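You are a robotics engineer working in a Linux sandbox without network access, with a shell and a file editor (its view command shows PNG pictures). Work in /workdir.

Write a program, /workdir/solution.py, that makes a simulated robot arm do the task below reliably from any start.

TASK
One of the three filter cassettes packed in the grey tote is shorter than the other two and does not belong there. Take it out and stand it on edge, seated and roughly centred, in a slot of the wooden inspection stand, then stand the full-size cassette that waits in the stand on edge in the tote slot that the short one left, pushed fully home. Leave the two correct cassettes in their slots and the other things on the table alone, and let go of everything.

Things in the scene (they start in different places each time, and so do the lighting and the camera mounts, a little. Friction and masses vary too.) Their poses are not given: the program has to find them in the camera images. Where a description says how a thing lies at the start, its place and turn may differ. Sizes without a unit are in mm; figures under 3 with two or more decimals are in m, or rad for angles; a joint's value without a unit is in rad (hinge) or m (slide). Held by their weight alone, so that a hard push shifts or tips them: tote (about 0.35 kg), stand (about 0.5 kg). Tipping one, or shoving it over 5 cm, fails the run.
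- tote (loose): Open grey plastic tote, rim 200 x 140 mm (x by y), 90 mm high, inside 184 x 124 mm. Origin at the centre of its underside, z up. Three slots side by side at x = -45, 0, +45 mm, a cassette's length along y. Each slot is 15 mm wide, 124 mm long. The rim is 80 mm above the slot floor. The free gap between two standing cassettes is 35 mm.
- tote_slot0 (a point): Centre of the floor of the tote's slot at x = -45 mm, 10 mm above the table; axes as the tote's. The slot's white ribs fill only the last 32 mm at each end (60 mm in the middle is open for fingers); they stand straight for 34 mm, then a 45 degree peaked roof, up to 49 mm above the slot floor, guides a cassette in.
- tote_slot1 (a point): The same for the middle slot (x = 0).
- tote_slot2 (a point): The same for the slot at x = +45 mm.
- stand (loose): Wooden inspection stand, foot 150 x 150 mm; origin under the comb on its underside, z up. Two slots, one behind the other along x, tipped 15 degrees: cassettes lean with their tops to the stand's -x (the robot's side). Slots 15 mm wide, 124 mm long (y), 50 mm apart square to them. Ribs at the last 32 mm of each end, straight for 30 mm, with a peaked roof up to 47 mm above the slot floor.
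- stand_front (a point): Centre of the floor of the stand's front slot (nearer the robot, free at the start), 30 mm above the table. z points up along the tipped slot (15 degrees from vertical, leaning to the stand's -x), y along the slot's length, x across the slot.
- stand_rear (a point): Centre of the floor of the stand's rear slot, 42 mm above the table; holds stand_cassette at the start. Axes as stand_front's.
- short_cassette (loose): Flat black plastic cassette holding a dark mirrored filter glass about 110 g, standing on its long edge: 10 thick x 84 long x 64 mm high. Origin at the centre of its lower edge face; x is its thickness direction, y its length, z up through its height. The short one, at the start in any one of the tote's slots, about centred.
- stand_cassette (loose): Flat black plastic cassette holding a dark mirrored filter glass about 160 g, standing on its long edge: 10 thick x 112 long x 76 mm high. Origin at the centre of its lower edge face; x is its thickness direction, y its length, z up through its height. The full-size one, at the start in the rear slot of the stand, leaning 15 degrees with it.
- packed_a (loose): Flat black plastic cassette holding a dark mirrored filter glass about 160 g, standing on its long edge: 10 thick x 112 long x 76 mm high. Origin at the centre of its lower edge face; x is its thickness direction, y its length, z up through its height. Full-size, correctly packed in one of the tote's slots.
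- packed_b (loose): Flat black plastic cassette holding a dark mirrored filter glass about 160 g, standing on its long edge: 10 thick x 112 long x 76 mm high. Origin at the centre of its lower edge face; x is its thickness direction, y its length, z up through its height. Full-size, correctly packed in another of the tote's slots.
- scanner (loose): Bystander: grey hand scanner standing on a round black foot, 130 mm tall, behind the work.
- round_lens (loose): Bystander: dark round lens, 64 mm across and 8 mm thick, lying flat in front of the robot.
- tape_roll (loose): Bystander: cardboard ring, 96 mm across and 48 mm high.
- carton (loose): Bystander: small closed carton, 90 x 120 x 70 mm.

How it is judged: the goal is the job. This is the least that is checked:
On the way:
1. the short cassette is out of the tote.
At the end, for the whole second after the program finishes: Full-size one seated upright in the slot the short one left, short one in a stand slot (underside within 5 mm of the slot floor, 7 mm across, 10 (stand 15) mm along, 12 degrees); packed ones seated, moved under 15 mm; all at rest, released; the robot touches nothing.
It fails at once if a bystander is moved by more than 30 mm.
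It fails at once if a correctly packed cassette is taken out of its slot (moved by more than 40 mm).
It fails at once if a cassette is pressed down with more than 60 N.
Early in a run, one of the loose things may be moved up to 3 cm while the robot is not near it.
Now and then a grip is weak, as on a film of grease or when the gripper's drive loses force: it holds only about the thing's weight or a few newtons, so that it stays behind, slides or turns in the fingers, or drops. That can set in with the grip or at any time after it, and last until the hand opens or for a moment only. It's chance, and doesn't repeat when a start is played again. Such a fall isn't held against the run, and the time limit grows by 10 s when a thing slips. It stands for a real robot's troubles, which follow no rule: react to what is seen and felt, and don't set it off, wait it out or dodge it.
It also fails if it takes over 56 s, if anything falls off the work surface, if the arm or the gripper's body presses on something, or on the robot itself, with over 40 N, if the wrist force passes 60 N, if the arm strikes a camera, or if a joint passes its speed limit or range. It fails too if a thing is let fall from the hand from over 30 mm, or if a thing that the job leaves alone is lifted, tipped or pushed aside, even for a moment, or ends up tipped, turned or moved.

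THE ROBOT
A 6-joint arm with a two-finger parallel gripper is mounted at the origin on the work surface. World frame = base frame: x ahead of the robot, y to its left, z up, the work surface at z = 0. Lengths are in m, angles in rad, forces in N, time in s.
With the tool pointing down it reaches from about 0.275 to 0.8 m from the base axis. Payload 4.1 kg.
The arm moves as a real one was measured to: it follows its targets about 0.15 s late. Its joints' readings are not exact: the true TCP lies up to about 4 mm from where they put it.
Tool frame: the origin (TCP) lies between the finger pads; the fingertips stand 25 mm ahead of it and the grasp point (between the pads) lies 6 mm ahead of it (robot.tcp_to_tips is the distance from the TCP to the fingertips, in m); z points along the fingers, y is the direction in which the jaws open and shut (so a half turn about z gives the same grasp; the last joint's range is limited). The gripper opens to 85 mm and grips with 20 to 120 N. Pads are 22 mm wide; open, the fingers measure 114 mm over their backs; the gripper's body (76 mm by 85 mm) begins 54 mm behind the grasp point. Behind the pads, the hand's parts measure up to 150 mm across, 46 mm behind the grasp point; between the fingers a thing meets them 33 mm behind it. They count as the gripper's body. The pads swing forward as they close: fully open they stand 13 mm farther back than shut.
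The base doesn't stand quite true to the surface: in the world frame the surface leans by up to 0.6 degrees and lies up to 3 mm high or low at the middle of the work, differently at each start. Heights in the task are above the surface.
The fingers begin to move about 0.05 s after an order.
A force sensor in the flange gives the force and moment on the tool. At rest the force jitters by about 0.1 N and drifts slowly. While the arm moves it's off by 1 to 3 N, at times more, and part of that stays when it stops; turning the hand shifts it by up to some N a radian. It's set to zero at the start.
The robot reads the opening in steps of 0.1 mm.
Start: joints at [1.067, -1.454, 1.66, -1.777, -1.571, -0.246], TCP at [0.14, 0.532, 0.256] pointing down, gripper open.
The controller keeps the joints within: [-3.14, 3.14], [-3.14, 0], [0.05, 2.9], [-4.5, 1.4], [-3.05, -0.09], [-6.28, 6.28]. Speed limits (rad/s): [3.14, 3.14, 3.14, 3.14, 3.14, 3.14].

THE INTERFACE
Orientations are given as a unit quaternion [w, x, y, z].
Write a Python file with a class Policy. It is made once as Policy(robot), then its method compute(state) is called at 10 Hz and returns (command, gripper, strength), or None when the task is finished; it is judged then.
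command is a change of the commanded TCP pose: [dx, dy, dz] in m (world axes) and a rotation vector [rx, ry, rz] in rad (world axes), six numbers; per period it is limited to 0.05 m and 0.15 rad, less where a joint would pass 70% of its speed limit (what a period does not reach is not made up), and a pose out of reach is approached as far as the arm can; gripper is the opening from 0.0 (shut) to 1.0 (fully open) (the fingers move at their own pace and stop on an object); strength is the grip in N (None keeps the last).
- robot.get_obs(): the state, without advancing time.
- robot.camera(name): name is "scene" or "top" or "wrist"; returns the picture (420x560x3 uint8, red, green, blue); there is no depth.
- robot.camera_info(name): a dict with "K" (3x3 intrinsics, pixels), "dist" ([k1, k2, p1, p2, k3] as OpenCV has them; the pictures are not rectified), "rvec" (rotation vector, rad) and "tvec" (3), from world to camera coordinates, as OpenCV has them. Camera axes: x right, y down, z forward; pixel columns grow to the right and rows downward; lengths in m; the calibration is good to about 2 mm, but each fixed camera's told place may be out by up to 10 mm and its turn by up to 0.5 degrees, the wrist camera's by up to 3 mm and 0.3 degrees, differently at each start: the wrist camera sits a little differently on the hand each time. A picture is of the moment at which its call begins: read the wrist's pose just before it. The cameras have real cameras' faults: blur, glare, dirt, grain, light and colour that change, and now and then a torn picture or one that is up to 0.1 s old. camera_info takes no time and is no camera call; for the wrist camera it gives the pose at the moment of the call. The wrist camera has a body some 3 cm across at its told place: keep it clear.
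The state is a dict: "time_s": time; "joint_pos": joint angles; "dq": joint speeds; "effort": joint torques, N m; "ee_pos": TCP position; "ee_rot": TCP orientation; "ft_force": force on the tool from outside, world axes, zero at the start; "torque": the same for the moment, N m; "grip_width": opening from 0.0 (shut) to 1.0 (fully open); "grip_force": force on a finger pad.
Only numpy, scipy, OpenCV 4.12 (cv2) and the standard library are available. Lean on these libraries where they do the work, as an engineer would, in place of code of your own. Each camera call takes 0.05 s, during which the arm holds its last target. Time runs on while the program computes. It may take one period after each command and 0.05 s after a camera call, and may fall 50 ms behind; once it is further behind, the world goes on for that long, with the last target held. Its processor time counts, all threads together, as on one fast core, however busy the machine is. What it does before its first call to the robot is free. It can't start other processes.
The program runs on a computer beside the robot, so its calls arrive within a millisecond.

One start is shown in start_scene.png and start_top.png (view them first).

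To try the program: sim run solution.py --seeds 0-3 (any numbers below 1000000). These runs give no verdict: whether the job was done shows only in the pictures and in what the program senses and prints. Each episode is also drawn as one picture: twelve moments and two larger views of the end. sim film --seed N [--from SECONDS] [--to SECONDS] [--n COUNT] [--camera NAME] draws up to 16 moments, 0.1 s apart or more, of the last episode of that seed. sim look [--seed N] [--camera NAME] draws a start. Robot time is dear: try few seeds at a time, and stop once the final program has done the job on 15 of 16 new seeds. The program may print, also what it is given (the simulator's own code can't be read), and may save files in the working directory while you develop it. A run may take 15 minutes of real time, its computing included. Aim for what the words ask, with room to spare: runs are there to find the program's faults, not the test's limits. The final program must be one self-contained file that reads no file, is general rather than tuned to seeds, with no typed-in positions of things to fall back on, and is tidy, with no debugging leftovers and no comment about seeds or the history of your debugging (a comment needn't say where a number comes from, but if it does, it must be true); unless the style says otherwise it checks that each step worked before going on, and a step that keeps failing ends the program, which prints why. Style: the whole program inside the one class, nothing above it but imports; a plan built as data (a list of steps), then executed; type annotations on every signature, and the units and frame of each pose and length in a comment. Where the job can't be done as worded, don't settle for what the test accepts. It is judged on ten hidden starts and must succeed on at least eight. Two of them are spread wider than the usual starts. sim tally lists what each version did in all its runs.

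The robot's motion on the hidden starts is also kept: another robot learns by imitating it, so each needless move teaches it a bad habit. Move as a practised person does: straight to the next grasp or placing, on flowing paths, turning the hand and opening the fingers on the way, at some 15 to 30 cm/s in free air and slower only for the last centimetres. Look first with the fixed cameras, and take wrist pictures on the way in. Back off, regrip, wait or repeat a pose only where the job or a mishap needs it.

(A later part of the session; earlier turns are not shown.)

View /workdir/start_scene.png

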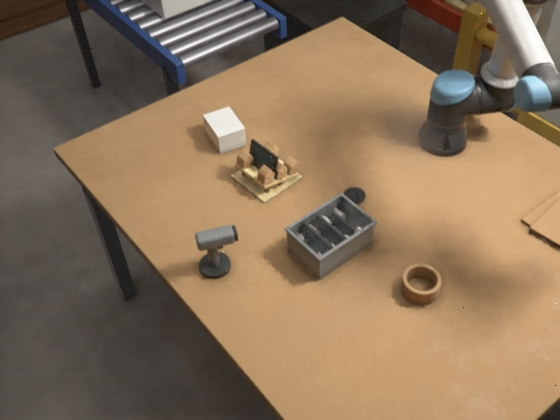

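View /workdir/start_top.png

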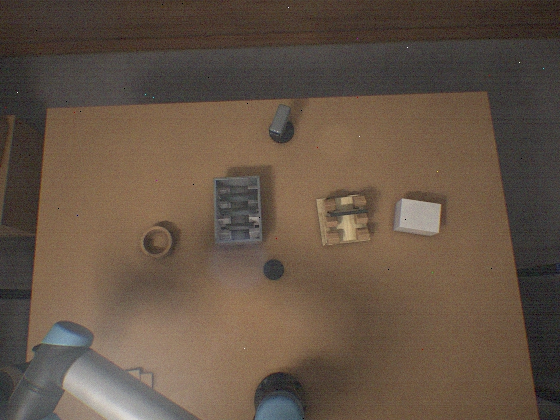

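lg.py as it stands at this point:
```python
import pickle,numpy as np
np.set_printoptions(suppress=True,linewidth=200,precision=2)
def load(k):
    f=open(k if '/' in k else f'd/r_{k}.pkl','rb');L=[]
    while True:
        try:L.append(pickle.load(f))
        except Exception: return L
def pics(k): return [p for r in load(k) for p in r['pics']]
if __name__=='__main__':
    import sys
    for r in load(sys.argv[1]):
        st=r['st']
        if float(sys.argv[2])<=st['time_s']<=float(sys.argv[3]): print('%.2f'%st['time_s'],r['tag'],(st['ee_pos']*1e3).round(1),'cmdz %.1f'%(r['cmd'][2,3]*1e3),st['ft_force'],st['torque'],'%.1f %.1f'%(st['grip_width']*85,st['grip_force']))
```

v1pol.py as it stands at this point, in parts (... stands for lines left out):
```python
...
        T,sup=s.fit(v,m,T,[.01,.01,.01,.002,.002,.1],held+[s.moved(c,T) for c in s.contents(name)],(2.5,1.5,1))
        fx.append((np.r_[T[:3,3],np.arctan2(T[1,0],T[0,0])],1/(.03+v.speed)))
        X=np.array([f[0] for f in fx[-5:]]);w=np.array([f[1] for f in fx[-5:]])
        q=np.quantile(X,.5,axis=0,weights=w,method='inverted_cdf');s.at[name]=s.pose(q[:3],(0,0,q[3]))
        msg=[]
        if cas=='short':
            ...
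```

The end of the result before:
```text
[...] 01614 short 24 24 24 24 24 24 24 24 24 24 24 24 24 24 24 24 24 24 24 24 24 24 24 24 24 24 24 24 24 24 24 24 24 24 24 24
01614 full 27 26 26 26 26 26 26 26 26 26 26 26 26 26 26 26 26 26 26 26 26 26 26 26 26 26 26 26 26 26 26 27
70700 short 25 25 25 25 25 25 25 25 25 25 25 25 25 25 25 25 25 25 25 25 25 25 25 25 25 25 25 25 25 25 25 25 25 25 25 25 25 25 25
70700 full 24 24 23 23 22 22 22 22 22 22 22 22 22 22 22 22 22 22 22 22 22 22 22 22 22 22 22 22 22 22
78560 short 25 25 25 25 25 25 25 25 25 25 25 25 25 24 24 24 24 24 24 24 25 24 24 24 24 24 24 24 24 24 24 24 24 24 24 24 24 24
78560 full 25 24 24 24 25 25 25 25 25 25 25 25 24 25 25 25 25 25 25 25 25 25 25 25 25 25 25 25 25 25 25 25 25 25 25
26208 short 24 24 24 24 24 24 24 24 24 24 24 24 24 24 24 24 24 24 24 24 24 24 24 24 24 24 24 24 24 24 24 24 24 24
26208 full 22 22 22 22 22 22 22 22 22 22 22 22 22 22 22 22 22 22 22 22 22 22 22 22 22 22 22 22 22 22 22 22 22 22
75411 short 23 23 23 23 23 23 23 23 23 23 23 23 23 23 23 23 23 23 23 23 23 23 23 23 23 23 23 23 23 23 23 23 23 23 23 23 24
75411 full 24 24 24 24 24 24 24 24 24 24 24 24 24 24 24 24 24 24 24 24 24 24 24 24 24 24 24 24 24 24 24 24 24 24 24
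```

```bash
cd /workdir; cat > solution.py <<'E'
from collections import Counter, deque
from collections.abc import Callable, Generator, Sequence
from dataclasses import dataclass, field
from typing import Any, NamedTuple

import cv2
import numpy as np
from scipy.ndimage import gaussian_filter1d, grey_opening
from scipy.spatial import ConvexHull
from scipy.spatial.transform import Rotation


class Policy:
    """Swaps the short cassette in the tote for the full-size one in the stand.

    The fixed cameras find the tote and the stand (the "holders") by their edges. Wrist
    pictures taken on the move refine them, find the cassettes and watch the grip.

    Units are m, rad, N and s unless a comment says otherwise. A pose is a 4x4 matrix; a
    "twist" is a shift and a rotation vector. Holder, slot, cassette and tool frames are
    the task's: in a slot or a cassette x runs across, y along and z up.
    """

    # ------------------------------------------------------------------ data

    class Abort(Exception):
        """The job can't go on; the message says why."""

    class Mesh(NamedTuple):
        """Edges and convex solids, all in one frame (m)."""
        points: np.ndarray  # (n, 3) middles of short pieces of edge
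        spans: np.ndarray   # (n, 3) those pieces, as vectors
        solids: np.ndarray  # (k, 7, 4) bounding planes, negative inside

    class View(NamedTuple):
        image: np.ndarray       # RGB, scaled to a mean of about 1
        projection: np.ndarray  # 3x4, world (m) to pixels
        eye: np.ndarray         # camera centre, world frame (m)
        tool: np.ndarray        # tool pose at the time, world frame
        hand: list              # meshes that block the view, world frame
        cache: dict             # edge fields, by blur

    class Waypoint(NamedTuple):
        pose: np.ndarray  # tool pose, world frame
        blend: float      # the corner is rounded from this far off (m)
        speed: float      # on the leg that ends here (m/s)

    @dataclass(eq=False)
    class Holder:
        name: str
        mesh: Any                         # holder frame
        pose: np.ndarray | None = None    # best estimate, world frame
        centre: np.ndarray | None = None  # pose that is searched around, world frame
        settled: bool = False             # the latest wrist pictures agree on the pose
        # x, y, z (m) and yaw (rad) in the world frame, and a weight, from each picture
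        fixes: deque = field(default_factory=lambda: deque(maxlen=5))

    @dataclass(eq=False)
    class Slot:
        holder: Any
        local: np.ndarray  # centre of the floor, holder frame
        aim: float         # where to set a cassette down, slot x (m)

        @property
        def pose(self) -> np.ndarray:
            """Centre of the floor, world frame."""
            return self.holder.pose @ self.local

    @dataclass(eq=False)
    class Cassette:
        name: str
        length: float  # cassette y (m)
        height: float  # cassette z (m)
        bite: float    # how far the fingertips go below its top (m)
        slot: Any      # where it stands, or stood last
        # x, y of its top in the slot frame (m), and a weight, from each picture
        sightings: deque = field(default_factory=lambda: deque(maxlen=4))

    @dataclass
    class Hold:
        cassette: Any
        grasp: np.ndarray    # tool pose when it was gripped, cassette frame
        end: float = 0.0     # where its end was then seen, cassette y (m)
        sag: float = 0.0     # how far it seems to have slid out since, tool z (m)
        askew: int = 0       # pictures in a row that sliding alone can't explain

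    class Step(NamedTuple):
        action: Callable  # a generator of orders; returns the repair steps, if any
        cassette: Any
        slot: Any

    Order = tuple[np.ndarray, float, float]  # twist (world axes), opening (0..1), grip (N)

    PERIOD = 0.1             # s
    STROKE = 0.085           # full opening (m)
    OPENING = 0.023          # opening that fits between packed cassettes (m)
    THICKNESS = 0.010        # of a cassette (m)
    GRIP = 20.0              # N; light, so a blocked cassette yields in the fingers
    FIRM_GRIP = 60.0         # N; against a slip
    FAST, LIFT, DESCEND, CREEP = 0.32, 0.2, 0.15, 0.007  # m/s
    SPEED_UP, SLOW_DOWN = 0.7, 0.5                       # m/s^2
    METRIC = np.array([1, 1, 1, 0.25, 0.25, 0.25])       # path length (m) per m and per rad
    LOOK_HEIGHT = 0.22       # TCP on the way in, world z (m)
    CARRY_HEIGHT = 0.15      # underside of a carried cassette, world z (m)
    CLEAR_HEIGHT = 0.09      # above the rim and the cassettes, slot z (m)
    TOUCH, BUMP = 3.5, 7.0   # changes of force: seated, obstructed (N)
    TOTE_SLOTS = (-0.045, 0.0, 0.045)  # tote x (m)
    RETRIES = 3

    def __init__(self, robot: Any) -> None:
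        cv2.setNumThreads(1)
        self.robot = robot
        comb = self.pose((0, 0, 0.036), (0, -np.radians(15), 0))  # stand frame
        self.tote = self.Holder("tote", self.tote_mesh())
        self.stand = self.Holder("stand", self.stand_mesh(comb))
        self.tote_slots = [self.pose((x, 0, 0.010)) for x in self.TOTE_SLOTS]  # tote frame
        self.votes = np.zeros(3)  # evidence that each tote slot holds the short cassette
        self.identified = False   # the vote is closed
        self.odd_slot = self.Slot(self.tote, self.tote_slots[0], 0.0)  # follows the vote
        self.front = self.Slot(self.stand, comb @ self.pose((-0.025, 0, 0)), -0.001)
        self.rear = self.Slot(self.stand, comb @ self.pose((0.025, 0, 0)), -0.001)
        self.short = self.Cassette("short cassette", 0.084, 0.064, 0.027, self.odd_slot)
        self.full = self.Cassette("full-size cassette", 0.112, 0.076, 0.034, self.rear)
        self.plan = [
            self.Step(self.pick, self.short, self.odd_slot),
            self.Step(self.place, self.short, self.front),
            self.Step(self.check, self.short, self.front),
            self.Step(self.pick, self.full, self.rear),
            self.Step(self.place, self.full, self.odd_slot),
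            self.Step(self.check, self.full, self.odd_slot),
        ]
        self.state: dict = {}
        self.target = np.eye(4)        # commanded tool pose, world frame
        self.speed = 0.0               # commanded speed along the path (m/s)
        self.opening = self.OPENING    # m
        self.grip = self.GRIP          # N
        self.forces = deque(maxlen=8)  # latest wrist forces, world axes (N)
        self.hold = None
        self.felt_floor = False        # the last placing ended on the slot's floor
        self.mount_error = 0.0         # of the wrist camera's told place, tool y (m)
        self.mount_support = 0.0       # how well that was measured (0..1)
        self.orders = self.execute()

    def compute(self, state: dict) -> Order | None:
        self.state = state
        self.forces.append(state["ft_force"])
        try:
            return next(self.orders, None)
        except self.Abort as reason:
            print(f"Stopped: {reason}.")
            return None

    # ------------------------------------------------------------------ steps

    def execute(self) -> Generator[Order, None, None]:
        """Works through the plan, putting the repairs of a failed step at its front."""
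        self.target = self.tool_pose(self.state)
        self.survey()
        failures = Counter()
        while self.plan:
            step = self.plan.pop(0)
            repairs = yield from step.action(step.cassette, step.slot)
            failures[step] += bool(repairs)
            if failures[step] > self.RETRIES:
                raise self.Abort(f"'{step.action.__name__}' of the {step.cassette.name} "
                                 f"at the {step.slot.holder.name} keeps failing")
            self.plan[:0] = repairs
        print("Done: the cassettes are swapped.")

    def pick(self, cassette: Cassette, slot: Slot) -> Generator[Order, None, list[Step]]:
        """Reaches for a standing cassette, looking on the way, and grips its faces."""
        start = self.target
        away = (np.linalg.inv(slot.pose) @ start)[:3, 3]  # the TCP, slot frame (m)
        cassette.sightings.clear()

        def offsets() -> tuple[np.ndarray, np.ndarray]:
            """The gripped cassette's pose (slot frame) and the tool's (cassette frame)."""
            x, y = self.median(cassette.sightings) if cassette.sightings else (0.0, 0.0)
            between_ribs = np.clip(y, -0.015, 0.015)
            return (self.pose((np.clip(x / 2, -0.001, 0.001), y, 0)),
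                    self.grasp(cassette, between_ribs - y))

        def route() -> list[Policy.Waypoint]:
            seat, grasp = offsets()
            goal = slot.pose @ seat @ grasp
            if np.hypot(*away[:2]) > 0.1:
                via = [self.Waypoint(self.raised(goal, self.LOOK_HEIGHT), 0.07, self.FAST)]
            elif abs(away[0]) > 0.004 or abs(away[1]) > 0.016:
                level = self.CLEAR_HEIGHT + self.robot.tcp_to_tips + 0.02  # slot z (m)
                via = [self.Waypoint(self.raised(p, level, slot.pose), 0.022, self.DESCEND)
                       for p in (start, goal)]
            else:
                via = []
            return via + [self.Waypoint(goal, 0.0, self.DESCEND)]

        def doubt() -> str:
            if not slot.holder.settled:
                return f"the wrist camera can't locate the {slot.holder.name}"
            if not self.identified and np.diff(np.sort(self.votes))[-1] < 0.6:
                return "the short cassette can't be told from the others"
            if len(cassette.sightings) < 2:
                return f"the {cassette.name} is not seen standing in its slot"
            return ""

        gate = self.CLEAR_HEIGHT - cassette.height + cassette.bite
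        for tick, (order, left) in enumerate(self.travel(route, 0.0, gate, doubt), 1):
            yield order
            if left < gate and np.linalg.norm(self.push()) > self.BUMP:
                print(f"The fingers met something above the {cassette.name}; looking again.")
                yield from self.back_off()
                return [self.Step(self.pick, cassette, slot)]
            if tick % 2 or abs(self.width() - self.OPENING) > 0.001:
                continue
            near = left < 0.21 and (left > 0.02 or bool(doubt()))
            if near or self.mount_support == 0:
                view = self.picture("wrist")
                if self.mount_support < 0.52 and not self.identified:
                    self.calibrate(view)
                if near:
                    self.inspect(view, cassette)

        yield self.order(self.target)  # the arm catches up before the fingers meet the faces
        self.opening = 0.0
        for _ in range(6):
            yield self.order(self.target)
            if self.width() < self.THICKNESS + 0.001:
                break
        if abs(self.width() - self.THICKNESS) > 0.003:
            print(f"The fingers missed the {cassette.name}; looking again.")
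            self.opening = self.OPENING
            yield from self.back_off()
            return [self.Step(self.pick, cassette, slot)]
        self.hold = self.Hold(cassette, offsets()[1], cassette.length / 2)
        self.hold.end = self.held_end(self.picture("wrist"))
        return []

    def place(self, cassette: Cassette, slot: Slot) -> Generator[Order, None, list[Step]]:
        """Carries the held cassette to a slot, lowers it onto the floor and lets go."""
        hold, source, start = self.hold, cassette.slot, self.target
        again = [self.Step(self.pick, cassette, source), self.Step(self.place, cassette, slot)]
        regrip = [self.Step(self.place, cassette, source)] + again
        via_stand = [self.Step(action, cassette, self.rear) for action in (self.place, self.pick)]
        via_stand.append(self.Step(self.place, cassette, slot))
        direct = self.off_axis(slot, start) < 0.03
        self.felt_floor = False

        def route() -> list[Policy.Waypoint]:
            margin = 0.005 + min(1.5 * hold.sag, cassette.bite - 0.005)  # slot z (m)
            goal = slot.pose @ self.pose((slot.aim, 0, margin)) @ hold.grasp
            if direct:
                level = max(start[2, 3], goal[2, 3] + 0.005)  # world z (m)
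                return [self.Waypoint(p, 0.003, self.DESCEND / 2)
                        for p in (self.raised(start, level), self.raised(goal, level), goal)]
            level = self.CARRY_HEIGHT + hold.grasp[2, 3] + hold.sag
            return [self.Waypoint(self.raised(start, level), 0.05, self.LIFT),
                    self.Waypoint(self.raised(goal, level), 0.045, self.FAST),
                    self.Waypoint(goal, 0.0, self.DESCEND)]

        def doubt() -> str:
            return "" if slot.holder.settled else f"the {slot.holder.name} can't be located"

        def height() -> float:
            """Of the cassette's underside if it has not slid, slot z (m)."""
            tool = np.linalg.inv(slot.pose) @ self.tool_pose(self.state)
            return tool[2, 3] - hold.grasp[2, 3]

        gate = self.CLEAR_HEIGHT - 0.005
        for tick, (order, left) in enumerate(self.travel(route, self.CREEP, gate, doubt), 1):
            yield order
            if self.width() < self.THICKNESS / 2:
                print(f"The {cassette.name} slipped out of the fingers.")
                tool = self.tool_pose(self.state)
                yield from self.release()
                if self.off_axis(slot, tool) < 0.08:
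                    return []
                if self.off_axis(source, tool) < 0.08:
                    return again
                raise self.Abort(f"the {cassette.name} fell outside the slots")
            if left < gate and np.linalg.norm(self.push()) > self.BUMP:
                if height() < 0.025 + hold.sag / 2:
                    break
                print(f"The {cassette.name} met something above its slot; trying again.")
                yield from self.back_off()
                return via_stand if hold.sag and slot.holder is self.tote else again[1:]
            if tick % 2 == 0 and (left > 0.004 or doubt()):
                view = self.picture("wrist")
                self.watch_grip(view)
                if not direct and hold.sag > 0.014 and self.off_axis(source, self.target) < 0.03:
                    print(f"The {cassette.name} is sliding out; setting it back to grip it anew.")
                    self.speed = 0.0
                    return regrip
                if hold.askew > 1 and slot.holder is self.tote and height() > 0.07:
                    print(f"The {cassette.name} has turned; straightening it in the stand.")
                    self.speed = 0.0
                    return via_stand
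                if left < 0.26:
                    self.track(view, slot.holder)

        free = np.median(self.forces, axis=0)  # force without contact, world axes (N)
        creep = self.CREEP * self.PERIOD * (1.6 if hold.sag else 1.0)  # tool z (m)
        self.grip = self.GRIP
        while height() > -0.005 and self.width() > self.THICKNESS / 2:
            self.felt_floor = (self.state["ft_force"] - free) @ slot.pose[:3, 2] > self.TOUCH
            if self.felt_floor:
                break
            yield self.order(self.target @ self.pose((0, 0, creep)))
        yield from self.release()
        return []

    def check(self, cassette: Cassette, slot: Slot) -> Generator[Order, None, list[Step]]:
        """Draws the open fingers out of the slot, seeing that the cassette stands in it."""
        cassette.slot = slot
        cassette.sightings.clear()
        level = self.CLEAR_HEIGHT + self.robot.tcp_to_tips + (0.0 if self.plan else 0.03)
        out = self.Waypoint(self.raised(self.target, level, slot.pose), 0.0, self.LIFT)
        end_speed = self.DESCEND if self.plan else 0.0
        for tick, (order, _) in enumerate(self.travel(lambda: [out], end_speed), 1):
            yield order
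            if tick % 2 == 0:
                self.inspect(self.picture("wrist"), cassette)
        for _ in range(4):
            if self.stands_well(cassette):
                return []
            self.speed = 0.0
            yield self.order(self.target)
            self.inspect(self.picture("wrist"), cassette)
        if len(cassette.sightings) < 2:
            raise self.Abort(f"the {cassette.name} is not standing in its slot")
        print(f"The {cassette.name} stands off centre; setting it again.")
        return [self.Step(action, cassette, slot) for action in (self.pick, self.place, self.check)]

    def stands_well(self, cassette: Cassette) -> bool:
        """Whether it is seen near its slot's centre or, failing a sight, was felt to seat."""
        if len(cassette.sightings) < 2:
            return self.felt_floor
        return abs(self.median(cassette.sightings)[1]) < 0.009

    def release(self) -> Generator[Order, None, None]:
        """Stops where the arm is and opens the fingers."""
        self.hold, self.speed = None, 0.0
        self.opening, self.grip = self.OPENING, self.GRIP
        here = self.tool_pose(self.state)
        for _ in range(10):
            yield self.order(here)
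            if self.width() > self.THICKNESS + 0.004:
                return
        raise self.Abort("the fingers don't open")

    def back_off(self) -> Generator[Order, None, None]:
        """Takes the load off at once, then draws back 30 mm along the fingers."""
        self.speed = 0.0
        yield self.order(self.tool_pose(self.state) @ self.pose((0, 0, -0.005)))
        back = self.Waypoint(self.target @ self.pose((0, 0, -0.03)), 0.0, self.DESCEND)
        for order, _ in self.travel(lambda: [back], 0.0):
            yield order
        for holder in (self.tote, self.stand):
            holder.fixes.clear()
            holder.settled = False

    # ------------------------------------------------------------------ motion

    def travel(self, route: Callable[[], list[Waypoint]], end_speed: float, gate: float = 0.0,
               doubt: Callable[[], str] = str) -> Generator[tuple[Order, float], None, None]:
        """Follows a route that may change on the way; yields each order and the way left (m).

        The last `gate` (m) is entered only on course, and once `doubt` has nothing to say.
        """
        start, progress, waited, cleared = self.target, 0.0, 0, gate == 0
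        while True:
            twists, limits = self.path(start, route())
            limits[-1] = end_speed
            steps = np.linalg.norm(np.diff(twists, axis=0) * self.METRIC, axis=1) + 1e-9
            marks, index = np.r_[0, np.cumsum(steps)], np.arange(len(twists))

            def along(distance: float) -> np.ndarray:
                """Tool pose (world frame) at a distance (m) along the path."""
                return self.displaced(start, [np.interp(distance, marks, c) for c in twists.T])

            done, stop = np.interp(progress, index, marks), marks[-1]
            error = self.twist(along(done), self.target)  # left by a change of the route
            size = np.linalg.norm(error * self.METRIC) + 1e-9
            error *= max(0.0, 1 - min(0.012, 0.4 * size + 0.0007) / size)

            ahead = index >= min(int(progress) + 1, index[-1])
            limit = self.braking(limits[ahead], marks[ahead] - done).min()
            held = not cleared and (size > 0.004 or bool(doubt()))
            if held:
                stop = max(done, stop - gate)
                limit = min(limit, self.braking(0.0, stop - done))
                waited += stop - done < 0.001
                if waited > 25:
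                    raise self.Abort(doubt() or "the wrist pictures keep disagreeing")
            self.speed = min(self.speed + self.SPEED_UP * self.PERIOD, limit)
            done = min(done + self.speed * self.PERIOD, stop)
            progress, left = np.interp(done, marks, index), marks[-1] - done
            cleared = cleared or (not held and left < gate)
            yield self.order(self.displaced(along(done), error)), left
            if cleared and left < 0.0003 and size < 0.0015:
                self.speed = end_speed
                return

    def path(self, start: np.ndarray, route: list[Waypoint]) -> tuple[np.ndarray, np.ndarray]:
        """Straight legs with rounded corners: twists from `start` (world) and speeds (m/s)."""
        knots = np.array([np.zeros(6)] + [self.twist(start, w.pose) for w in route])
        legs = np.diff(knots, axis=0)
        lengths = np.linalg.norm(legs * self.METRIC, axis=1) + 1e-9
        u = np.linspace(0, 1, 21)[1:, None]
        pieces, speeds = [knots[:1]], [route[0].speed]
        for i, point in enumerate(route):
            corner = knots[i + 1]
            entry = corner - legs[i] * min(point.blend / lengths[i], 0.5 if i else 1.0)
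            pieces.append(pieces[-1][-1] * (1 - u) + entry * u)
            speeds += [point.speed] * len(u)
            if i + 1 < len(route):
                leave = corner + legs[i + 1] * min(point.blend / lengths[i + 1], 0.5)
                pieces.append(entry * (1 - u) ** 2 + 2 * u * (1 - u) * corner + leave * u ** 2)
                speeds += [max(point.speed, route[i + 1].speed)] * len(u)
        return np.vstack(pieces), np.array(speeds)

    def braking(self, speed: np.ndarray | float, room: np.ndarray | float) -> np.ndarray:
        """Highest speed (m/s) from which `speed` can be reached within `room` (m)."""
        half = self.SLOW_DOWN * self.PERIOD / 2
        return np.maximum(speed, np.sqrt(speed ** 2 + 2 * self.SLOW_DOWN * room + half ** 2) - half)

    def order(self, target: np.ndarray) -> Order:
        """The command that makes `target` (world frame) the commanded tool pose."""
        change = self.twist(self.target, target)
        change /= max(1.0, np.linalg.norm(change[:3]) / 0.048, np.linalg.norm(change[3:]) / 0.14)
        self.target = self.displaced(self.target, change)
        return change, self.opening / self.STROKE, self.grip

    def grasp(self, cassette: Cassette, along: float) -> np.ndarray:
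        """Tool pose (cassette frame) for a grip from above at cassette y = `along` (m)."""
        height = cassette.height - cassette.bite + self.robot.tcp_to_tips
        return self.pose((0, along, height), np.array([1, 1, 0]) * np.pi / np.sqrt(2))

    def raised(self, tool: np.ndarray, level: float, frame: np.ndarray = np.eye(4)) -> np.ndarray:
        """A tool pose (world) drawn back along its fingers, up to z = `level` (m) in `frame`."""
        local = np.linalg.inv(frame) @ tool
        return tool @ self.pose((0, 0, min(0.0, (level - local[2, 3]) / local[2, 2])))

    def width(self) -> float:
        """The opening (m)."""
        return self.state["grip_width"] * self.STROKE

    def push(self) -> np.ndarray:
        """Sudden change of the wrist force, world axes (N)."""
        return self.forces[-1] - np.median(self.forces, axis=0)

    # ------------------------------------------------------------------ finding things

    def survey(self) -> None:
        """Finds both holders with the fixed cameras and takes a first vote on the slots."""
        middle = self.pose((0.55, 0, 0))  # of the table within reach, world frame
        shifts = self.grid(0.25, 0.5, 0.005)
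        places = shifts + middle[:3, 3]
        columns = len(np.unique(shifts[:, 0]))
        for _ in range(self.RETRIES):
            top, scene = self.picture("top"), self.picture("scene")
            grey = self.greyness(top, places + (0, 0, 0.07)).reshape(-1, columns)
            likely = (cv2.blur(grey, (19, 19)) > 0.4).ravel()
            if not self.discover(self.tote, self.tote.mesh, top, scene, middle, shifts[likely]):
                continue
            likely = (cv2.dilate(grey, np.ones((11, 11))) > 0.25).ravel()
            likely &= np.linalg.norm(places - self.tote.pose[:3, 3], axis=1) > 0.14
            loaded = self.joined([self.stand.mesh] + self.contents(self.stand))
            if not self.discover(self.stand, loaded, top, scene, middle, shifts[likely]):
                continue
            for view in (top, scene):
                self.vote(view, self.refine(view, self.tote.mesh, self.tote.pose, 0.04)[0], 0.5)
            return
        raise self.Abort("the fixed cameras don't show both the tote and the stand")

    def discover(self, holder: Holder, mesh: Mesh, top: View, scene: View,
                 middle: np.ndarray, shifts: np.ndarray) -> bool:
        """Sets a holder's pose to the best match at `shifts` (m) from `middle` (world frame)."""
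        if len(shifts) == 0:
            return False
        turns = [middle @ self.pose(turn=(0, 0, a)) for a in np.radians(np.arange(-60, 61, 5))]
        scores = np.array([self.scores(top, self.moved(mesh, t), shifts, 1.2) for t in turns])
        best = 0.0
        for _ in range(4):
            i, j = np.unravel_index(scores.argmax(), scores.shape)
            scores[:, np.linalg.norm(shifts - shifts[j], axis=1) < 0.02] = -1
            pose, score = self.refine(top, mesh, self.pose(shifts[j]) @ turns[i], 0.004)
            score += self.refine(scene, mesh, pose, 0.032)[1]
            if score > best:
                best, holder.pose, holder.centre = score, pose, pose
        return best > 0.35

    def refine(self, view: View, mesh: Mesh, pose: np.ndarray,
               reach: float) -> tuple[np.ndarray, float]:
        """Best pose on the table (world) within `reach` (m) in a fixed camera, and its score."""
        pose, _ = self.search(view, mesh, pose, self.grid(reach, reach, 0.004), [0], 1.2)
        pose, _ = self.fit(view, mesh, pose, (0.01, 0.01, 1e-4, 1e-4, 1e-4, 0.05), (1.5, 1))
        return pose, self.scores(view, self.moved(mesh, pose), np.zeros((1, 3)), 1.2)[0]

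    def calibrate(self, view: View) -> None:
        """Measures the wrist camera's sideways mounting error from the open finger pads."""
        half = self.OPENING / 2
        pads = self.joined([self.box((-0.011, 0.011), (side * half, side * (half + 0.007)),
                                     (-0.013, 0.024), 0.005) for side in (-1, 1)])  # tool frame
        view = view._replace(hand=[])
        shifts = self.grid(0.005, 0.004, 0.001) @ view.tool[:3, :3].T
        pose, _ = self.search(view, pads, view.tool, shifts, [0], 0.7)
        pose, support = self.fit(view, pads, pose, (0.003,) * 3 + (1e-5,) * 3, (2, 1.5, 1))
        error = self.mount_error + (np.linalg.inv(view.tool) @ pose)[1, 3]
        if support > self.mount_support and abs(error) < 0.0045:
            self.mount_error, self.mount_support = error, support

    def track(self, view: View, holder: Holder) -> np.ndarray | None:
        """Updates a holder from a wrist picture; returns its pose (world) in that picture."""
        if not 40 < self.project(view, holder.pose[:3, 3] + (0, 0, 0.06))[1] < 290:
            return None  # out of the picture or behind the hand
        carried = []
        if self.hold:
            pose = view.tool @ np.linalg.inv(self.hold.grasp)
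            carried = [self.moved(self.cassette_mesh(self.hold.cassette), pose)]
        contents = self.contents(holder)
        loaded = self.joined([holder.mesh] + contents)
        pose, _ = self.search(view, loaded, holder.centre, self.grid(0.055, 0.055, 0.005),
                              np.radians(np.arange(-12, 13, 4)), 1.5, carried)
        pose, score = self.search(view, loaded, pose, self.grid(0.006, 0.009, 0.003, 0.009),
                                  np.radians([-1.5, 0, 1.5]), 1.5, carried)
        blockers = carried + [self.moved(mesh, pose) for mesh in contents]
        pose, support = self.fit(view, holder.mesh, pose, (0.01, 0.01, 0.01, 0.002, 0.002, 0.1),
                                 (2.5, 1.5, 1), blockers)
        if score < 0.25 or support < 0.2:
            return None
        yaw = np.arctan2(pose[1, 0], pose[0, 0])
        holder.fixes.append((*pose[:3, 3], yaw, 1 / (0.1 + self.speed)))
        *place, yaw = self.median(holder.fixes)  # a stale or torn picture is outvoted
        holder.pose = self.pose(place, (0, 0, yaw))
        misses = np.abs(np.array(holder.fixes)[-3:, :3] - place)
        holder.settled = (misses < (0.002, 0.0025, 0.004)).all(axis=1).sum() >= 2
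        if holder.settled:
            holder.centre = holder.pose
        return pose

    def inspect(self, view: View, cassette: Cassette) -> None:
        """Updates a standing cassette and its holder from a wrist picture."""
        slot = cassette.slot
        pose = self.track(view, slot.holder)
        if pose is None:
            return
        if not self.identified:
            self.vote(view, pose, 1.0)
        x, y, score = self.top_face(view, cassette, slot.holder, pose, slot.local)
        if score > 0.12:
            cassette.sightings.append((x, y, score))

    def vote(self, view: View, tote: np.ndarray, weight: float) -> None:
        """Weighs short against full-size in each slot; `tote` is its world pose in this view."""
        for i, slot in enumerate(self.tote_slots):
            short, full = (self.top_face(view, cassette, self.tote, tote, slot)[2]
                           for cassette in (self.short, self.full))
            self.votes[i] += weight * (short - full)
        winner = self.tote_slots[self.votes.argmax()]
        if winner is not self.odd_slot.local:
            self.odd_slot.local = winner
            self.short.sightings.clear()

    def top_face(self, view: View, cassette: Cassette, holder: Holder, pose: np.ndarray,
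                 slot: np.ndarray) -> tuple[float, float, float]:
        """Finds a seated cassette's top, a plain strip with sharp sides and ends.

        Its other faces mirror their surroundings and would mislead. `pose` is the holder's
        (world frame), `slot` is in the holder frame. Returns slot x, y (m) and a score.
        """
        half = round(cassette.length * 500)  # from here on, one cell is 1 mm in the slot frame
        across, along = (4, 62 - half) if holder is self.tote else (9, 32)
        cells = self.grid((across + 7) / 1000, (half + along + 2) / 1000, 0.001)
        points = self.transformed(cells + (0, 0, cassette.height), pose @ slot)
        points = points.reshape(-1, 2 * across + 15, 3)
        strip = np.log(self.sample(view.image, self.project(view, points)) + 0.1)
        rails = points[:, [across + 4, across + 10]].reshape(-1, 3)
        seen = self.unblocked(view, rails, [self.moved(holder.mesh, pose)]).reshape(-1, 2)
        seen = cv2.erode(seen.all(axis=1, keepdims=True).astype(np.float32), np.ones((3, 1)))

        def sharpness(window: tuple[int, int], axis: int) -> np.ndarray:
            energy = np.square(np.gradient(cv2.blur(strip, window), axis=axis)).sum(axis=2)
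            return seen * energy / (energy + 0.01)

        ends, length = sharpness((5, 1), 0), (1, 2 * half - 3)
        sides = cv2.blur(sharpness((1, 7), 1), length) / np.maximum(cv2.blur(seen, length), 0.3)
        breaks = cv2.dilate(ends, np.ones((21, 1)))
        y, x = np.mgrid[-along:along + 1, -across:across + 1]
        i, j = y + half + along + 2, x + across + 7
        score = (sides[i, j - 5] + sides[i, j + 5] - sides[i, j - 1] - sides[i, j + 1]
                 + ends[i - half, j] + ends[i + half, j]
                 - 1.5 * (breaks[i - half + 14, j] + breaks[i + half - 14, j])) / 4
        score -= 0.15 * np.clip(np.abs(y) / 4 - 1, 0, 1)  # far off centre is less likely
        best = score.argmax()
        return x.flat[best] / 1000, y.flat[best] / 1000, float(score.flat[best])

    def held_end(self, view: View) -> float:
        """Where the held cassette's dark top seems to end: y (m) in its frame as gripped."""
        cassette, step = self.hold.cassette, 0.00025
        cells = self.grid(0.0025, 0.015, step) + (0, self.hold.end, cassette.height)
        points = self.transformed(cells, view.tool @ np.linalg.inv(self.hold.grasp))
        ys = np.unique(cells[:, 1])
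        strip = self.sample(view.image, self.project(view, points).reshape(len(ys), -1, 2))
        light = grey_opening(strip[..., :2].mean(axis=(1, 2)), 11)  # without the edge's glint
        rise = gaussian_filter1d(light, 2, order=1)
        contrast = rise / (np.maximum.accumulate(light) + 0.15)
        peak = (contrast / (1 + ((ys - self.hold.end) / 0.004) ** 2))[4:-4].argmax() + 4
        weights = np.maximum(rise[peak - 4:peak + 5] - 0.6 * rise[peak], 1e-9)
        return float(np.average(ys[peak - 4:peak + 5], weights=weights))

    def watch_grip(self, view: View) -> None:
        """Sees whether the held cassette has moved in the fingers, and grips harder if so."""
        hold = self.hold
        shift = self.held_end(view) - hold.end
        _, y, z = self.transformed(view.eye, hold.grasp @ np.linalg.inv(view.tool))
        # An end that slides away from the camera seems to move towards the point below it.
        sag = (z - hold.cassette.height) * abs(shift) / max(y - hold.end - abs(shift), 0.001)
        moved = abs(shift) > 0.00035 and sag > 0.003
        hold.sag = min(sag, hold.cassette.bite) if moved else 0.0
        turned = moved and (shift < -0.001 or sag > hold.cassette.bite)
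        hold.askew = hold.askew + 1 if turned else 0
        if moved:
            self.grip = self.FIRM_GRIP

    # ------------------------------------------------------------------ pictures

    def picture(self, camera: str) -> View:
        state, info = self.robot.get_obs(), self.robot.camera_info(camera)
        image = self.robot.camera(camera)
        if np.any(info["dist"]):
            image = cv2.undistort(image, info["K"], info["dist"])
        image = image.astype(np.float32)
        image /= image[:240:4, ::4].mean() + 0.001
        tool, hand = self.tool_pose(state), []
        extrinsic = self.pose(info["tvec"], info["rvec"])  # world to camera
        if camera == "wrist":
            extrinsic = extrinsic @ self.pose(tool[:3, 1] * self.mount_error)
            hand = [self.moved(self.hand_mesh(state["grip_width"] * self.STROKE), tool)]
        eye = np.linalg.inv(extrinsic)[:3, 3]
        return self.View(image, info["K"] @ extrinsic[:3], eye, tool, hand, {})

    def greyness(self, view: View, points: np.ndarray) -> np.ndarray:
        """At world points (m): 0 for the table's warm colour, about 1 for grey or black."""
        smooth = cv2.GaussianBlur(view.image, (0, 0), 1) + 0.02
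        colours = self.sample(smooth, self.project(view, points)[None])[0]
        warmth = np.log(colours[:, 0] / colours[:, 2])
        return 1 - warmth / np.median(warmth)

    def search(self, view: View, mesh: Mesh, pose: np.ndarray, shifts: np.ndarray,
               yaws: Sequence[float], blur: float,
               blockers: Sequence[Mesh] = ()) -> tuple[np.ndarray, float]:
        """Best of the `shifts` (m, world axes) and `yaws` (rad) of a world pose; its score."""
        turns = [pose @ self.pose(turn=(0, 0, yaw)) for yaw in yaws]
        scores = np.array([self.scores(view, self.moved(mesh, turn), shifts, blur, blockers)
                           for turn in turns])
        i, j = np.unravel_index(scores.argmax(), scores.shape)
        return self.pose(shifts[j]) @ turns[i], float(scores[i, j])

    def scores(self, view: View, mesh: Mesh, shifts: np.ndarray, blur: float,
               blockers: Sequence[Mesh] = ()) -> np.ndarray:
        """How well (-1..1) a world mesh's edges run with the picture's, at each shift (m)."""
        points, _, tangents = self.visible(view, mesh, blockers)
        if len(points) < 4:
            return np.zeros(len(shifts))
        normals = tangents[:, 1] - 1j * tangents[:, 0]
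        weights = (normals ** 2 / abs(normals) / abs(normals).sum()).astype(np.complex64)
        rays = (self.transformed(points, view.projection).T.astype(np.float32)[:, None]
                + (view.projection[:, :3] @ shifts.T).astype(np.float32)[..., None])
        found = cv2.remap(self.edge_field(view, blur), rays[0] / rays[2], rays[1] / rays[2],
                          cv2.INTER_NEAREST)
        return np.einsum("ij,j", found.reshape(len(shifts), -1), weights.view(np.float32))

    @staticmethod
    def edge_field(view: View, blur: float) -> np.ndarray:
        """Cosine and sine of twice the gradient's angle, over `blur` px; 0 where it is flat."""
        if blur not in view.cache:
            mix = np.array([[0.33, 0.33, 0.33], [1, 0, -1], [-0.6, 1.2, -0.6]])
            image = cv2.transform(cv2.log(cv2.GaussianBlur(view.image, (0, 0), 0.7) + 0.1), mix)
            gx, gy = (cv2.Sobel(image, -1, dx, 1 - dx, scale=1 / 8) for dx in (1, 0))
            xx, xy, yy = (cv2.GaussianBlur(cv2.transform(g, np.ones((1, 3))), (0, 0), blur)
                          for g in (gx * gx, gx * gy, gy * gy))
            energy = xx + yy
            energy += 3 * np.median(energy[::8, ::8]) + 0.0005
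            view.cache[blur] = cv2.merge([(xx - yy) / energy, 2 * xy / energy])
        return view.cache[blur]

    def fit(self, view: View, mesh: Mesh, pose: np.ndarray, freedom: Sequence[float],
            spreads: Sequence[float], blockers: Sequence[Mesh] = ()) -> tuple[np.ndarray, float]:
        """Pulls a mesh's world pose onto the picture's edges; also returns their support (0..1).

        `freedom` is the likely size of the correction, a twist in the mesh's frame;
        `spreads` (px) say how far off an edge may lie in each round.
        """
        support = 0.0
        for spread in spreads:
            points, pixels, tangents = self.visible(view, self.moved(mesh, pose), blockers)
            if len(points) < 4:
                return pose, 0.0
            lengths = np.linalg.norm(tangents, axis=1)
            normals = tangents[:, ::-1] * (1, -1) / lengths[:, None]
            offsets, strengths = self.edges(view, pixels, tangents, normals, int(2.5 * spread + 1))
            camera, axes = view.projection, pose[:3, :3]
            pull = normals @ camera[:2, :3] - np.outer((normals * pixels).sum(1), camera[2, :3])
            pull = pull / self.transformed(points, camera)[:, 2:] @ axes
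            jacobian = np.c_[pull, np.cross((points - pose[:3, 3]) @ axes, pull)]
            twist = np.zeros(6)
            for _ in range(4):
                misses = (offsets - (jacobian @ twist)[:, None]) / spread
                matches = strengths * np.exp(-0.5 * misses ** 2)
                total, best = matches.sum(axis=1) + 1e-9, matches.max(axis=1)
                weighted = jacobian.T * (0.1 * lengths * best / (total + 0.3) / spread ** 2)
                twist = np.linalg.solve(weighted @ jacobian + np.diag(np.power(freedom, -2.0)),
                                        weighted @ ((matches * offsets).sum(axis=1) / total))
                support = float(np.average(best, weights=lengths))
            pose = pose @ self.pose(twist[:3], twist[3:])
        return pose, support

    def edges(self, view: View, pixels: np.ndarray, tangents: np.ndarray, normals: np.ndarray,
              reach: int) -> tuple[np.ndarray, np.ndarray]:
        """Offsets (px) and strengths (0..1) of the edges within `reach` px along each normal."""
        steps = np.arange(-reach - 2, reach + 3)
        line = pixels[:, None] + normals[:, None] * steps[:, None]
        profile = np.mean([self.sample(view.image, line + share * tangents[:, None])
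                           for share in np.linspace(-0.36, 0.36, 4)], axis=0)
        slope = np.linalg.norm(profile[:, 2:] - profile[:, :-2], axis=2)
        before, here, after = slope[:, :-2], slope[:, 1:-1], slope[:, 2:]
        contrast = (here / (profile[:, 2:-2].mean(axis=2) + 0.12)) ** 2
        fraction = 0.5 * (after - before) / np.maximum(2 * here - before - after, 1e-6)
        return (steps[2:-2] + np.clip(fraction, -0.5, 0.5),
                np.where((here > before) & (here >= after), contrast / (contrast + 0.0625), 0))

    def visible(self, view: View, mesh: Mesh,
                blockers: Sequence[Mesh]) -> tuple[np.ndarray, np.ndarray, np.ndarray]:
        """A world mesh's pieces of edge that are in sight: points (m), pixels, tangents (px)."""
        pixels = self.project(view, mesh.points)
        tangents = 2 * (self.project(view, mesh.points + mesh.spans / 2) - pixels)
        keep = self.unblocked(view, mesh.points, [mesh, *blockers])
        keep &= ((pixels > 5) & (pixels < np.array(view.image.shape[1::-1]) - 6)).all(axis=1)
        keep &= np.linalg.norm(tangents, axis=1) > 0.8
        return mesh.points[keep], pixels[keep], tangents[keep]

    @staticmethod
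    def unblocked(view: View, points: np.ndarray, blockers: Sequence[Mesh]) -> np.ndarray:
        """Which world points (m) have no solid between them and the camera."""
        planes = np.concatenate([mesh.solids for mesh in (*blockers, *view.hand)])
        planes = planes.transpose(1, 0, 2).astype(np.float32)
        at_point = planes[..., :3] @ points.T.astype(np.float32) + planes[..., 3:] + 0.0001
        at_eye = planes[..., :3] @ view.eye[:, None].astype(np.float32) + planes[..., 3:]
        rate = at_point - at_eye
        crossing = at_point / np.where(rate == 0, 1e-9, rate)
        enter = np.where(rate >= 0, crossing, 0).max(axis=0, initial=0)
        leave = np.where(rate < 0, crossing, 1).min(axis=0, initial=1)
        return ~(enter < leave).any(axis=0)

    def project(self, view: View, points: np.ndarray) -> np.ndarray:
        """Pixels of world points (m)."""
        rays = self.transformed(points, view.projection)
        return rays[..., :2] / np.maximum(rays[..., 2:], 0.001)

    @staticmethod
    def sample(image: np.ndarray, pixels: np.ndarray) -> np.ndarray:
        return cv2.remap(image, pixels.astype(np.float32), None, cv2.INTER_LINEAR,
                         borderMode=cv2.BORDER_REPLICATE)

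    # ------------------------------------------------------------------ shapes

    def tote_mesh(self) -> Mesh:
        """Rim, walls and ribs, tote frame (m)."""
        parts = []
        for side in (-1, 1):
            for thickness, low, high in ((0.008, 0.084, 0.09), (0.004, 0.0, 0.084)):
                x, y = 0.092 + thickness, 0.062 + thickness
                parts += [self.box((side * 0.092, side * x), (-y, y), (low, high)),
                          self.box((-x, x), (side * 0.062, side * y), (low, high))]
            parts += [self.rib(x, side, 0.015, 0.010, 0.044)
                      for x in (-0.0675, -0.0225, 0.0225, 0.0675)]
        for x, y in ((0.1, 0.07), (0.092, 0.062)):
            points, spans, solids = self.box((-x, x), (-y, y), (0, 0.09), 0.012)
            rim = np.isclose(points[:, 2], 0.09)
            parts.append(self.Mesh(points[rim], spans[rim], solids[:0]))
        return self.joined(parts)

    def stand_mesh(self, comb: np.ndarray) -> Mesh:
        """Foot, tipped plate and ribs, stand frame (m); `comb` is the plate's pose in it."""
        parts = [self.box((-0.0675, 0.0675), (-0.066, 0.066), (-0.008, 0), 0.012)]
        parts += [self.rib(x, side, 0.0175, 0.0, 0.03) for x in (-0.05, 0, 0.05) for side in (-1, 1)]
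        foot = self.box((-0.069, 0.081), (-0.075, 0.075), (0, 0.008), 0.012)
        return self.joined([self.moved(self.joined(parts), comb), foot])

    def cassette_mesh(self, cassette: Cassette) -> Mesh:
        """Cassette frame (m)."""
        x, y = self.THICKNESS / 2, cassette.length / 2
        return self.box((-x, x), (-y, y), (0, cassette.height), 0.01)

    def contents(self, holder: Holder) -> list[Mesh]:
        """The cassettes that stand in a holder, in its frame (m)."""
        standing = [(c, c.slot.local @ self.pose((2 * c.slot.aim, 0, 0)))
                    for c in (self.short, self.full)
                    if c.slot.holder is holder and not (self.hold and self.hold.cassette is c)]
        if holder is self.tote:
            standing += [(self.full, s) for s in self.tote_slots if s is not self.odd_slot.local]
        return [self.moved(self.cassette_mesh(c), pose) for c, pose in standing]

    def hand_mesh(self, opening: float) -> Mesh:
        """What of the hand hides things from the wrist camera, tool frame (m)."""
        y = opening / 2
        parts = [self.box((-0.04, 0.0), (-0.04, 0.04), (-0.1, -0.035)),
                 self.box((-0.04, 0.04), (-0.04, 0.04), (-0.1, -0.078))]
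        for side in (-1, 1):
            parts += [self.box((-0.016, 0.012), (side * y, side * (y + 0.009)), (-0.03, 0.026)),
                      self.box((-0.016, 0.012), (side * y, side * (y + 0.017)), (-0.03, 0.012)),
                      self.box((-0.04, 0.018), (side * (y + 0.001), side * 0.08), (-0.1, -0.026))]
        return self.joined(parts)

    def rib(self, x: float, side: int, half: float, floor: float, eaves: float) -> Mesh:
        """A roofed rib at one end of the slots; `half` is half its width, heights are z (m)."""
        outline = [(x - half, floor), (x + half, floor), (x + half, eaves),
                   (x, eaves + half), (x - half, eaves)]
        return self.prism(outline, (side * 0.03, side * 0.062), 0.016)

    def box(self, xs: Sequence[float], ys: Sequence[float], zs: Sequence[float],
            step: float | None = None) -> Mesh:
        """A box between the given bounds (m)."""
        return self.prism([(xs[0], zs[0]), (xs[1], zs[0]), (xs[1], zs[1]), (xs[0], zs[1])], ys, step)

    def prism(self, outline: Sequence[tuple[float, float]], ys: Sequence[float],
              step: float | None) -> Mesh:
        """An (x, z) outline drawn out along y (m), with edges cut every `step` (m), if given."""
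        rings = np.array([[(x, y, z) for x, z in outline] for y in ys])
        points, spans = [np.empty((0, 3))], [np.empty((0, 3))]
        if step:
            sides = [pair for ring in rings for pair in zip(ring, np.roll(ring, 1, axis=0))]
            for a, b in [*zip(*rings), *sides]:
                count = max(1, round(np.linalg.norm(b - a) / step))
                points.append(a + np.outer((np.arange(count) + 0.5) / count, b - a))
                spans.append(np.tile((b - a) / count, (count, 1)))
        planes = np.unique(ConvexHull(rings.reshape(-1, 3)).equations.round(6), axis=0)
        return self.Mesh(np.vstack(points), np.vstack(spans), np.resize(planes, (1, 7, 4)))

    def joined(self, meshes: Sequence[Mesh]) -> Mesh:
        return self.Mesh(*map(np.concatenate, zip(*meshes)))

    def moved(self, mesh: Mesh, pose: np.ndarray) -> Mesh:
        """The mesh in the frame in which `pose` is given."""
        return self.Mesh(self.transformed(mesh.points, pose), mesh.spans @ pose[:3, :3].T,
                         mesh.solids @ np.linalg.inv(pose))

    # ------------------------------------------------------------------ geometry

    @staticmethod
    def pose(place: Sequence[float] = (0, 0, 0), turn: Sequence[float] = (0, 0, 0)) -> np.ndarray:
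        """A pose from a position (m) and a rotation vector (rad), in their frame."""
        matrix = np.eye(4)
        matrix[:3, :3], matrix[:3, 3] = cv2.Rodrigues(np.array(turn, float))[0], place
        return matrix

    def tool_pose(self, state: dict) -> np.ndarray:
        """The measured tool pose, world frame."""
        turn = Rotation.from_quat(state["ee_rot"], scalar_first=True).as_rotvec()
        return self.pose(state["ee_pos"], turn)

    @staticmethod
    def twist(start: np.ndarray, end: np.ndarray) -> np.ndarray:
        """Shift (m) and turn (rad) from one world pose to another, world axes."""
        turn = Rotation.from_matrix(end[:3, :3] @ start[:3, :3].T).as_rotvec()
        return np.r_[end[:3, 3] - start[:3, 3], turn]

    def displaced(self, pose: np.ndarray, twist: Sequence[float]) -> np.ndarray:
        """A world pose after a twist (m, rad) in world axes."""
        result = self.pose(turn=twist[3:]) @ pose
        result[:3, 3] = pose[:3, 3] + twist[:3]
        return result

    @staticmethod
    def transformed(points: np.ndarray, matrix: np.ndarray) -> np.ndarray:
        """Points (m) taken through a pose or a projection."""
        return points @ matrix[:3, :3].T + matrix[:3, 3]

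    @staticmethod
    def grid(x: float, y: float, step: float, z: float = 0.0) -> np.ndarray:
        """Points (m) every `step` within +-x, +-y and +-z of the origin; x runs fastest."""
        axes = [np.arange(-round(r / step), round(r / step) + 1) * step for r in (z, y, x)]
        return np.stack(np.meshgrid(*axes, indexing="ij")[::-1], axis=-1).reshape(-1, 3)

    @staticmethod
    def median(rows: Sequence[Sequence[float]]) -> np.ndarray:
        """Weighted median of each column; the last column holds the weights."""
        table = np.array(rows)
        return np.quantile(table[:, :-1], 0.5, axis=0, weights=table[:, -1], method="inverted_cdf")
E
python3 - <<'E'
t=open('/workdir/solution.py').read()
t=t.replace("""# the TCP, slot frame (m)
        cassette.sightings.clear()""","""# the TCP, slot frame (m)
        cassette.slot = slot
        cassette.sightings.clear()""")
open('/workdir/solution.py','w').write(t)
E
cat > t11.py <<'E'
from solution import Policy
from lg import *
import time,sys
class R:
    tcp_to_tips=.025
    def get_obs(s): return s.q[0]['st']
    def camera_info(s,n): return s.q[0]['info']
    def camera(s,n): return s.q.pop(0)['img']
for k in open('keys').read().split():
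    P=pics(k);r=R();s=Policy(r);s.short.bite=.03;r.q=P[:2];t=time.process_time();s.survey();print(k,'%.2f'%(time.process_time()-t),s.tote.pose[:2,3],s.stand.pose[:2,3],s.votes)
    def V(p): r.q=[p];s.mount_error=p['mount'][1];return s.picture('wrist')
    W=[p for p in P[3:] if p['name']=='wrist']
    for c,n in((s.short,'short'),(s.full,'full')):
        for p in W:
            if p['tag']=='reach_'+n: t=time.process_time();s.inspect(V(p),c);t=time.process_time()-t
        print('  ',n,'%.3f'%t,s.votes,(np.array(c.sightings)*[1e3,1e3,1]).round(2).tolist());s.identified=True
        s.hold=s.Hold(c,s.grasp(c,0),c.length/2);s.hold.end=s.held_end(V([p for p in W if p['tag']=='close_'+n][0]))
        print('     %.1f'%((s.hold.end-c.length/2)*1e3),np.array([s.held_end(V(p))-s.hold.end for p in W if p['tag']=='carry_'+n])*1e3);s.hold=None;s.short.slot=s.front
E
OPENBLAS_NUM_THREADS=1 python3 t11.py
```

```text
76710 0.36 [0.5  0.24] [ 0.51 -0.07] [-0.03 -0.08  0.18]
   short 0.028 [-1.24 -0.58  2.1 ] [[0.0, -1.0, 0.51], [0.0, -1.0, 0.56], [0.0, -1.0, 0.56], [0.0, -1.0, 0.43]]
     0.3 [ 0.01  0.02 -0.09  0.16 -2.73 -2.48 -2.45 -2.48]
   full 0.021 [-1.24 -0.58  2.1 ] [[-2.0, 1.0, 0.61], [-2.0, 1.0, 0.53], [-2.0, -2.0, 0.61], [-2.0, 0.0, 0.52]]
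     0.1 [ 0.08 -2.16 -0.04  0.05  0.13  0.14  0.04  0.03  0.03]
66949 0.36 [ 0.61 -0.09] [0.62 0.28] [-0.06  0.34 -0.1 ]
   short 0.029 [-0.25  1.75 -0.28] [[0.0, -1.0, 0.36], [0.0, -1.0, 0.24], [0.0, -1.0, 0.3]]
     0.2 [0.19 0.24 0.21 0.22 0.17 0.19 0.22 0.2  0.16 0.2 ]
   full 0.021 [-0.25  1.75 -0.28] [[-3.0, 3.0, 0.44], [-3.0, 3.0, 0.34], [-3.0, 3.0, 0.33], [-3.0, 1.0, 0.2]]
     -0.1 [ 0.04  0.1   0.01 -0.03 -0.03 -0.    0.05  0.01 -0.03 -0.08]
92199 0.30 [0.51 0.06] [ 0.53 -0.25] [ 0.38 -0.08 -0.01]
   short 0.029 [ 2.72 -0.69 -1.46] [[-1.0, -2.0, 0.56], [0.0, 1.0, 0.45], [-1.0, 1.0, 0.61], [0.0, -1.0, 0.58]]
     8.2 [0.14 0.27 0.23 0.2  0.19 0.2  0.21 0.23 0.23]
   full 0.020 [ 2.72 -0.69 -1.46] [[-3.0, 0.0, 0.67], [-3.0, 0.0, 0.64], [-3.0, 0.0, 0.58], [-3.0, 0.0, 0.51]]
     0.5 [ 0.03  0.06  0.1   0.11  0.05 -0.11 -0.13 -0.15 -0.3 ]
72416 0.27 [ 0.46 -0.09] [0.46 0.23] [-0.08 -0.13  0.67]
   short 0.031 [-1.26 -0.72  2.33] [[0.0, -2.0, 0.14], [0.0, 0.0, 0.54], [0.0, 0.0, 0.6], [-1.0, 1.0, 0.53]]
     -0.2 [-0.02 -0.12  0.22 -0.01  0.04  0.2   0.18  0.2   0.15  0.1   0.04  0.02  0.09]
   full 0.022 [-1.26 -0.72  2.33] [[-3.0, -2.0, 0.55], [-3.0, -2.0, 0.6], [-3.0, -2.0, 0.42], [-2.0, -2.0, 0.27]]
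     0.3 [ 0.   -0.   -0.03 -0.05 -0.03 -0.07 -0.08 -0.06 -0.1  -0.08 -0.11 -0.07 -0.17]
03344 0.30 [0.62 0.25] [ 0.59 -0.1 ] [-0.1  -0.09  0.43]
   short 0.034 [-1.09 -0.89  3.69] [[0.0, -1.0, 0.55], [1.0, -2.0, 0.63], [1.0, -1.0, 0.75], [0.0, -2.0, 0.77]]
     0.2 [ 0.01  0.02  0.02  0.   -0.04 -0.01  0.11  0.1   0.04  0.02  0.04  0.05  1.36]
   full 0.023 [-1.09 -0.89  3.69] [[-3.0, -2.0, 0.5], [-3.0, -3.0, 0.57], [-2.0, -3.0, 0.63], [-2.0, -2.0, 0.54]]
     -0.0 [ 0.01  0.02  0.01  0.08  0.13  0.17  0.12  0.06  0.12  0.16  0.13  0.12 -0.1 ]
20971 0.35 [ 0.49 -0.29] [0.54 0.07] [ 0.16 -0.13 -0.13]
   short 0.027 [ 1.04 -0.68 -1.09] [[1.0, 2.0, 0.27], [2.0, 2.0, 0.14], [-1.0, 1.0, 0.12]]
     -1.1 [0.13 0.19 0.27 0.17 0.21 0.31 0.28 0.33 0.24 0.26 0.22 0.09 0.02 0.08]
   full 0.023 [ 1.04 -0.68 -1.09] [[-3.0, -4.0, 0.53], [-3.0, -4.0, 0.47], [-3.0, -4.0, 0.47], [-3.0, -4.0, 0.18]]
     0.3 [-0.02 -0.01  0.03  0.02 -0.01  0.01  0.01  0.02 -0.    0.02  0.01 -0.   -0.05 -0.19]
01614 0.28 [0.52 0.23] [ 0.56 -0.1 ] [0.37 0.06 0.03]
   short 0.030 [ 2.12 -0.47 -1.25] [[1.0, -2.0, 0.28], [0.0, -2.0, 0.4], [0.0, -3.0, 0.32], [0.0, -3.0, 0.38]]
     0.3 [-0.01 -0.05 -0.07 -0.04 -0.05 -0.05  0.09  0.07  0.06 -0.17 -0.05  0.12]
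   full 0.020 [ 2.12 -0.47 -1.25] [[-3.0, 0.0, 0.31], [-3.0, 0.0, 0.4], [-3.0, 0.0, 0.39]]
     0.1 [0.01 0.03 0.04 0.08 0.17 0.12 0.16 0.1  0.11 0.2  0.18 0.05]
70700 0.27 [ 0.58 -0.15] [0.6  0.19] [-0.14 -0.14  0.26]
   short 0.031 [-1.44 -0.71  2.3 ] [[-1.0, 2.0, 0.52], [1.0, 0.0, 0.56], [0.0, 1.0, 0.73], [0.0, 0.0, 0.65]]
     0.5 [ 0.03  0.03  0.11  0.05  0.08  0.07  0.11  0.03  0.03  0.06  0.02  0.01 -0.  ]
   full 0.020 [-1.44 -0.71  2.3 ] [[-3.0, -3.0, 0.44], [-3.0, -3.0, 0.52], [-3.0, -3.0, 0.38], [-3.0, -3.0, 0.53]]
     -0.2 [0.02 0.85 0.89 0.94 0.92 0.9  0.87 0.91 0.89 0.87 0.87 0.87 0.83]
78560 0.29 [0.56 0.14] [ 0.6  -0.24] [ 0.62 -0.33 -0.25]
   short 0.029 [ 3.48 -1.25 -2.28] [[1.0, -3.0, 0.49], [0.0, -2.0, 0.76], [0.0, -2.0, 0.79], [0.0, -1.0, 0.6]]
     -0.3 [ 0.    0.02  0.04  0.06 -0.03 -0.01  0.09  0.1   0.09  0.08  0.04  0.02  0.03]
   full 0.022 [ 3.48 -1.25 -2.28] [[-3.0, -1.0, 0.44], [-3.0, -2.0, 0.43], [-2.0, -1.0, 0.3], [-3.0, 0.0, 0.31]]
     -0.6 [-0.02 -0.02 -0.01 -0.05 -0.08 -0.05 -0.04 -0.09 -0.09 -0.06  0.03 -0.01 -0.13]
26208 0.31 [ 0.53 -0.12] [0.54 0.19] [ 0.39 -0.06 -0.14]
   short 0.030 [ 2.17 -0.85 -1.4 ] [[0.0, -3.0, 0.26], [-1.0, 0.0, 0.52], [-1.0, 0.0, 0.4], [0.0, 0.0, 0.37]]
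     -0.2 [ 0.    0.08  2.11 -2.56  0.11  0.21  0.22  0.16  0.24  0.11  0.02  0.04]
   full 0.023 [ 2.17 -0.85 -1.4 ] [[-2.0, 3.0, 0.64], [-2.0, 0.0, 0.61], [-2.0, 0.0, 0.59], [-2.0, 0.0, 0.59]]
     2.6 [ 0.03 -0.01 -0.    0.04  0.05 -0.09  0.1   0.01 -0.02 -2.15  5.22  4.92]
75411 0.30 [0.58 0.19] [ 0.55 -0.16] [-0.08 -0.1   0.26]
   short 0.028 [-1.91 -0.96  2.57] [[1.0, -2.0, 0.52], [0.0, -2.0, 0.51], [1.0, -2.0, 0.64], [1.0, -2.0, 0.25]]
     -0.3 [0.02 0.09 0.08 0.15 0.08 0.1  0.32 0.3  0.38 0.39 0.27 0.18 0.19 0.2 ]
   full 0.022 [-1.91 -0.96  2.57] [[-3.0, 3.0, 0.67], [-2.0, 2.0, 0.61], [-1.0, 3.0, 0.61], [-1.0, 2.0, 0.54]]
     0.5 [-0.01 -0.02 -0.01  0.02  0.04  0.05  0.03 -0.06 -0.07 -0.02 -0.05 -0.12 -0.2 ]
```

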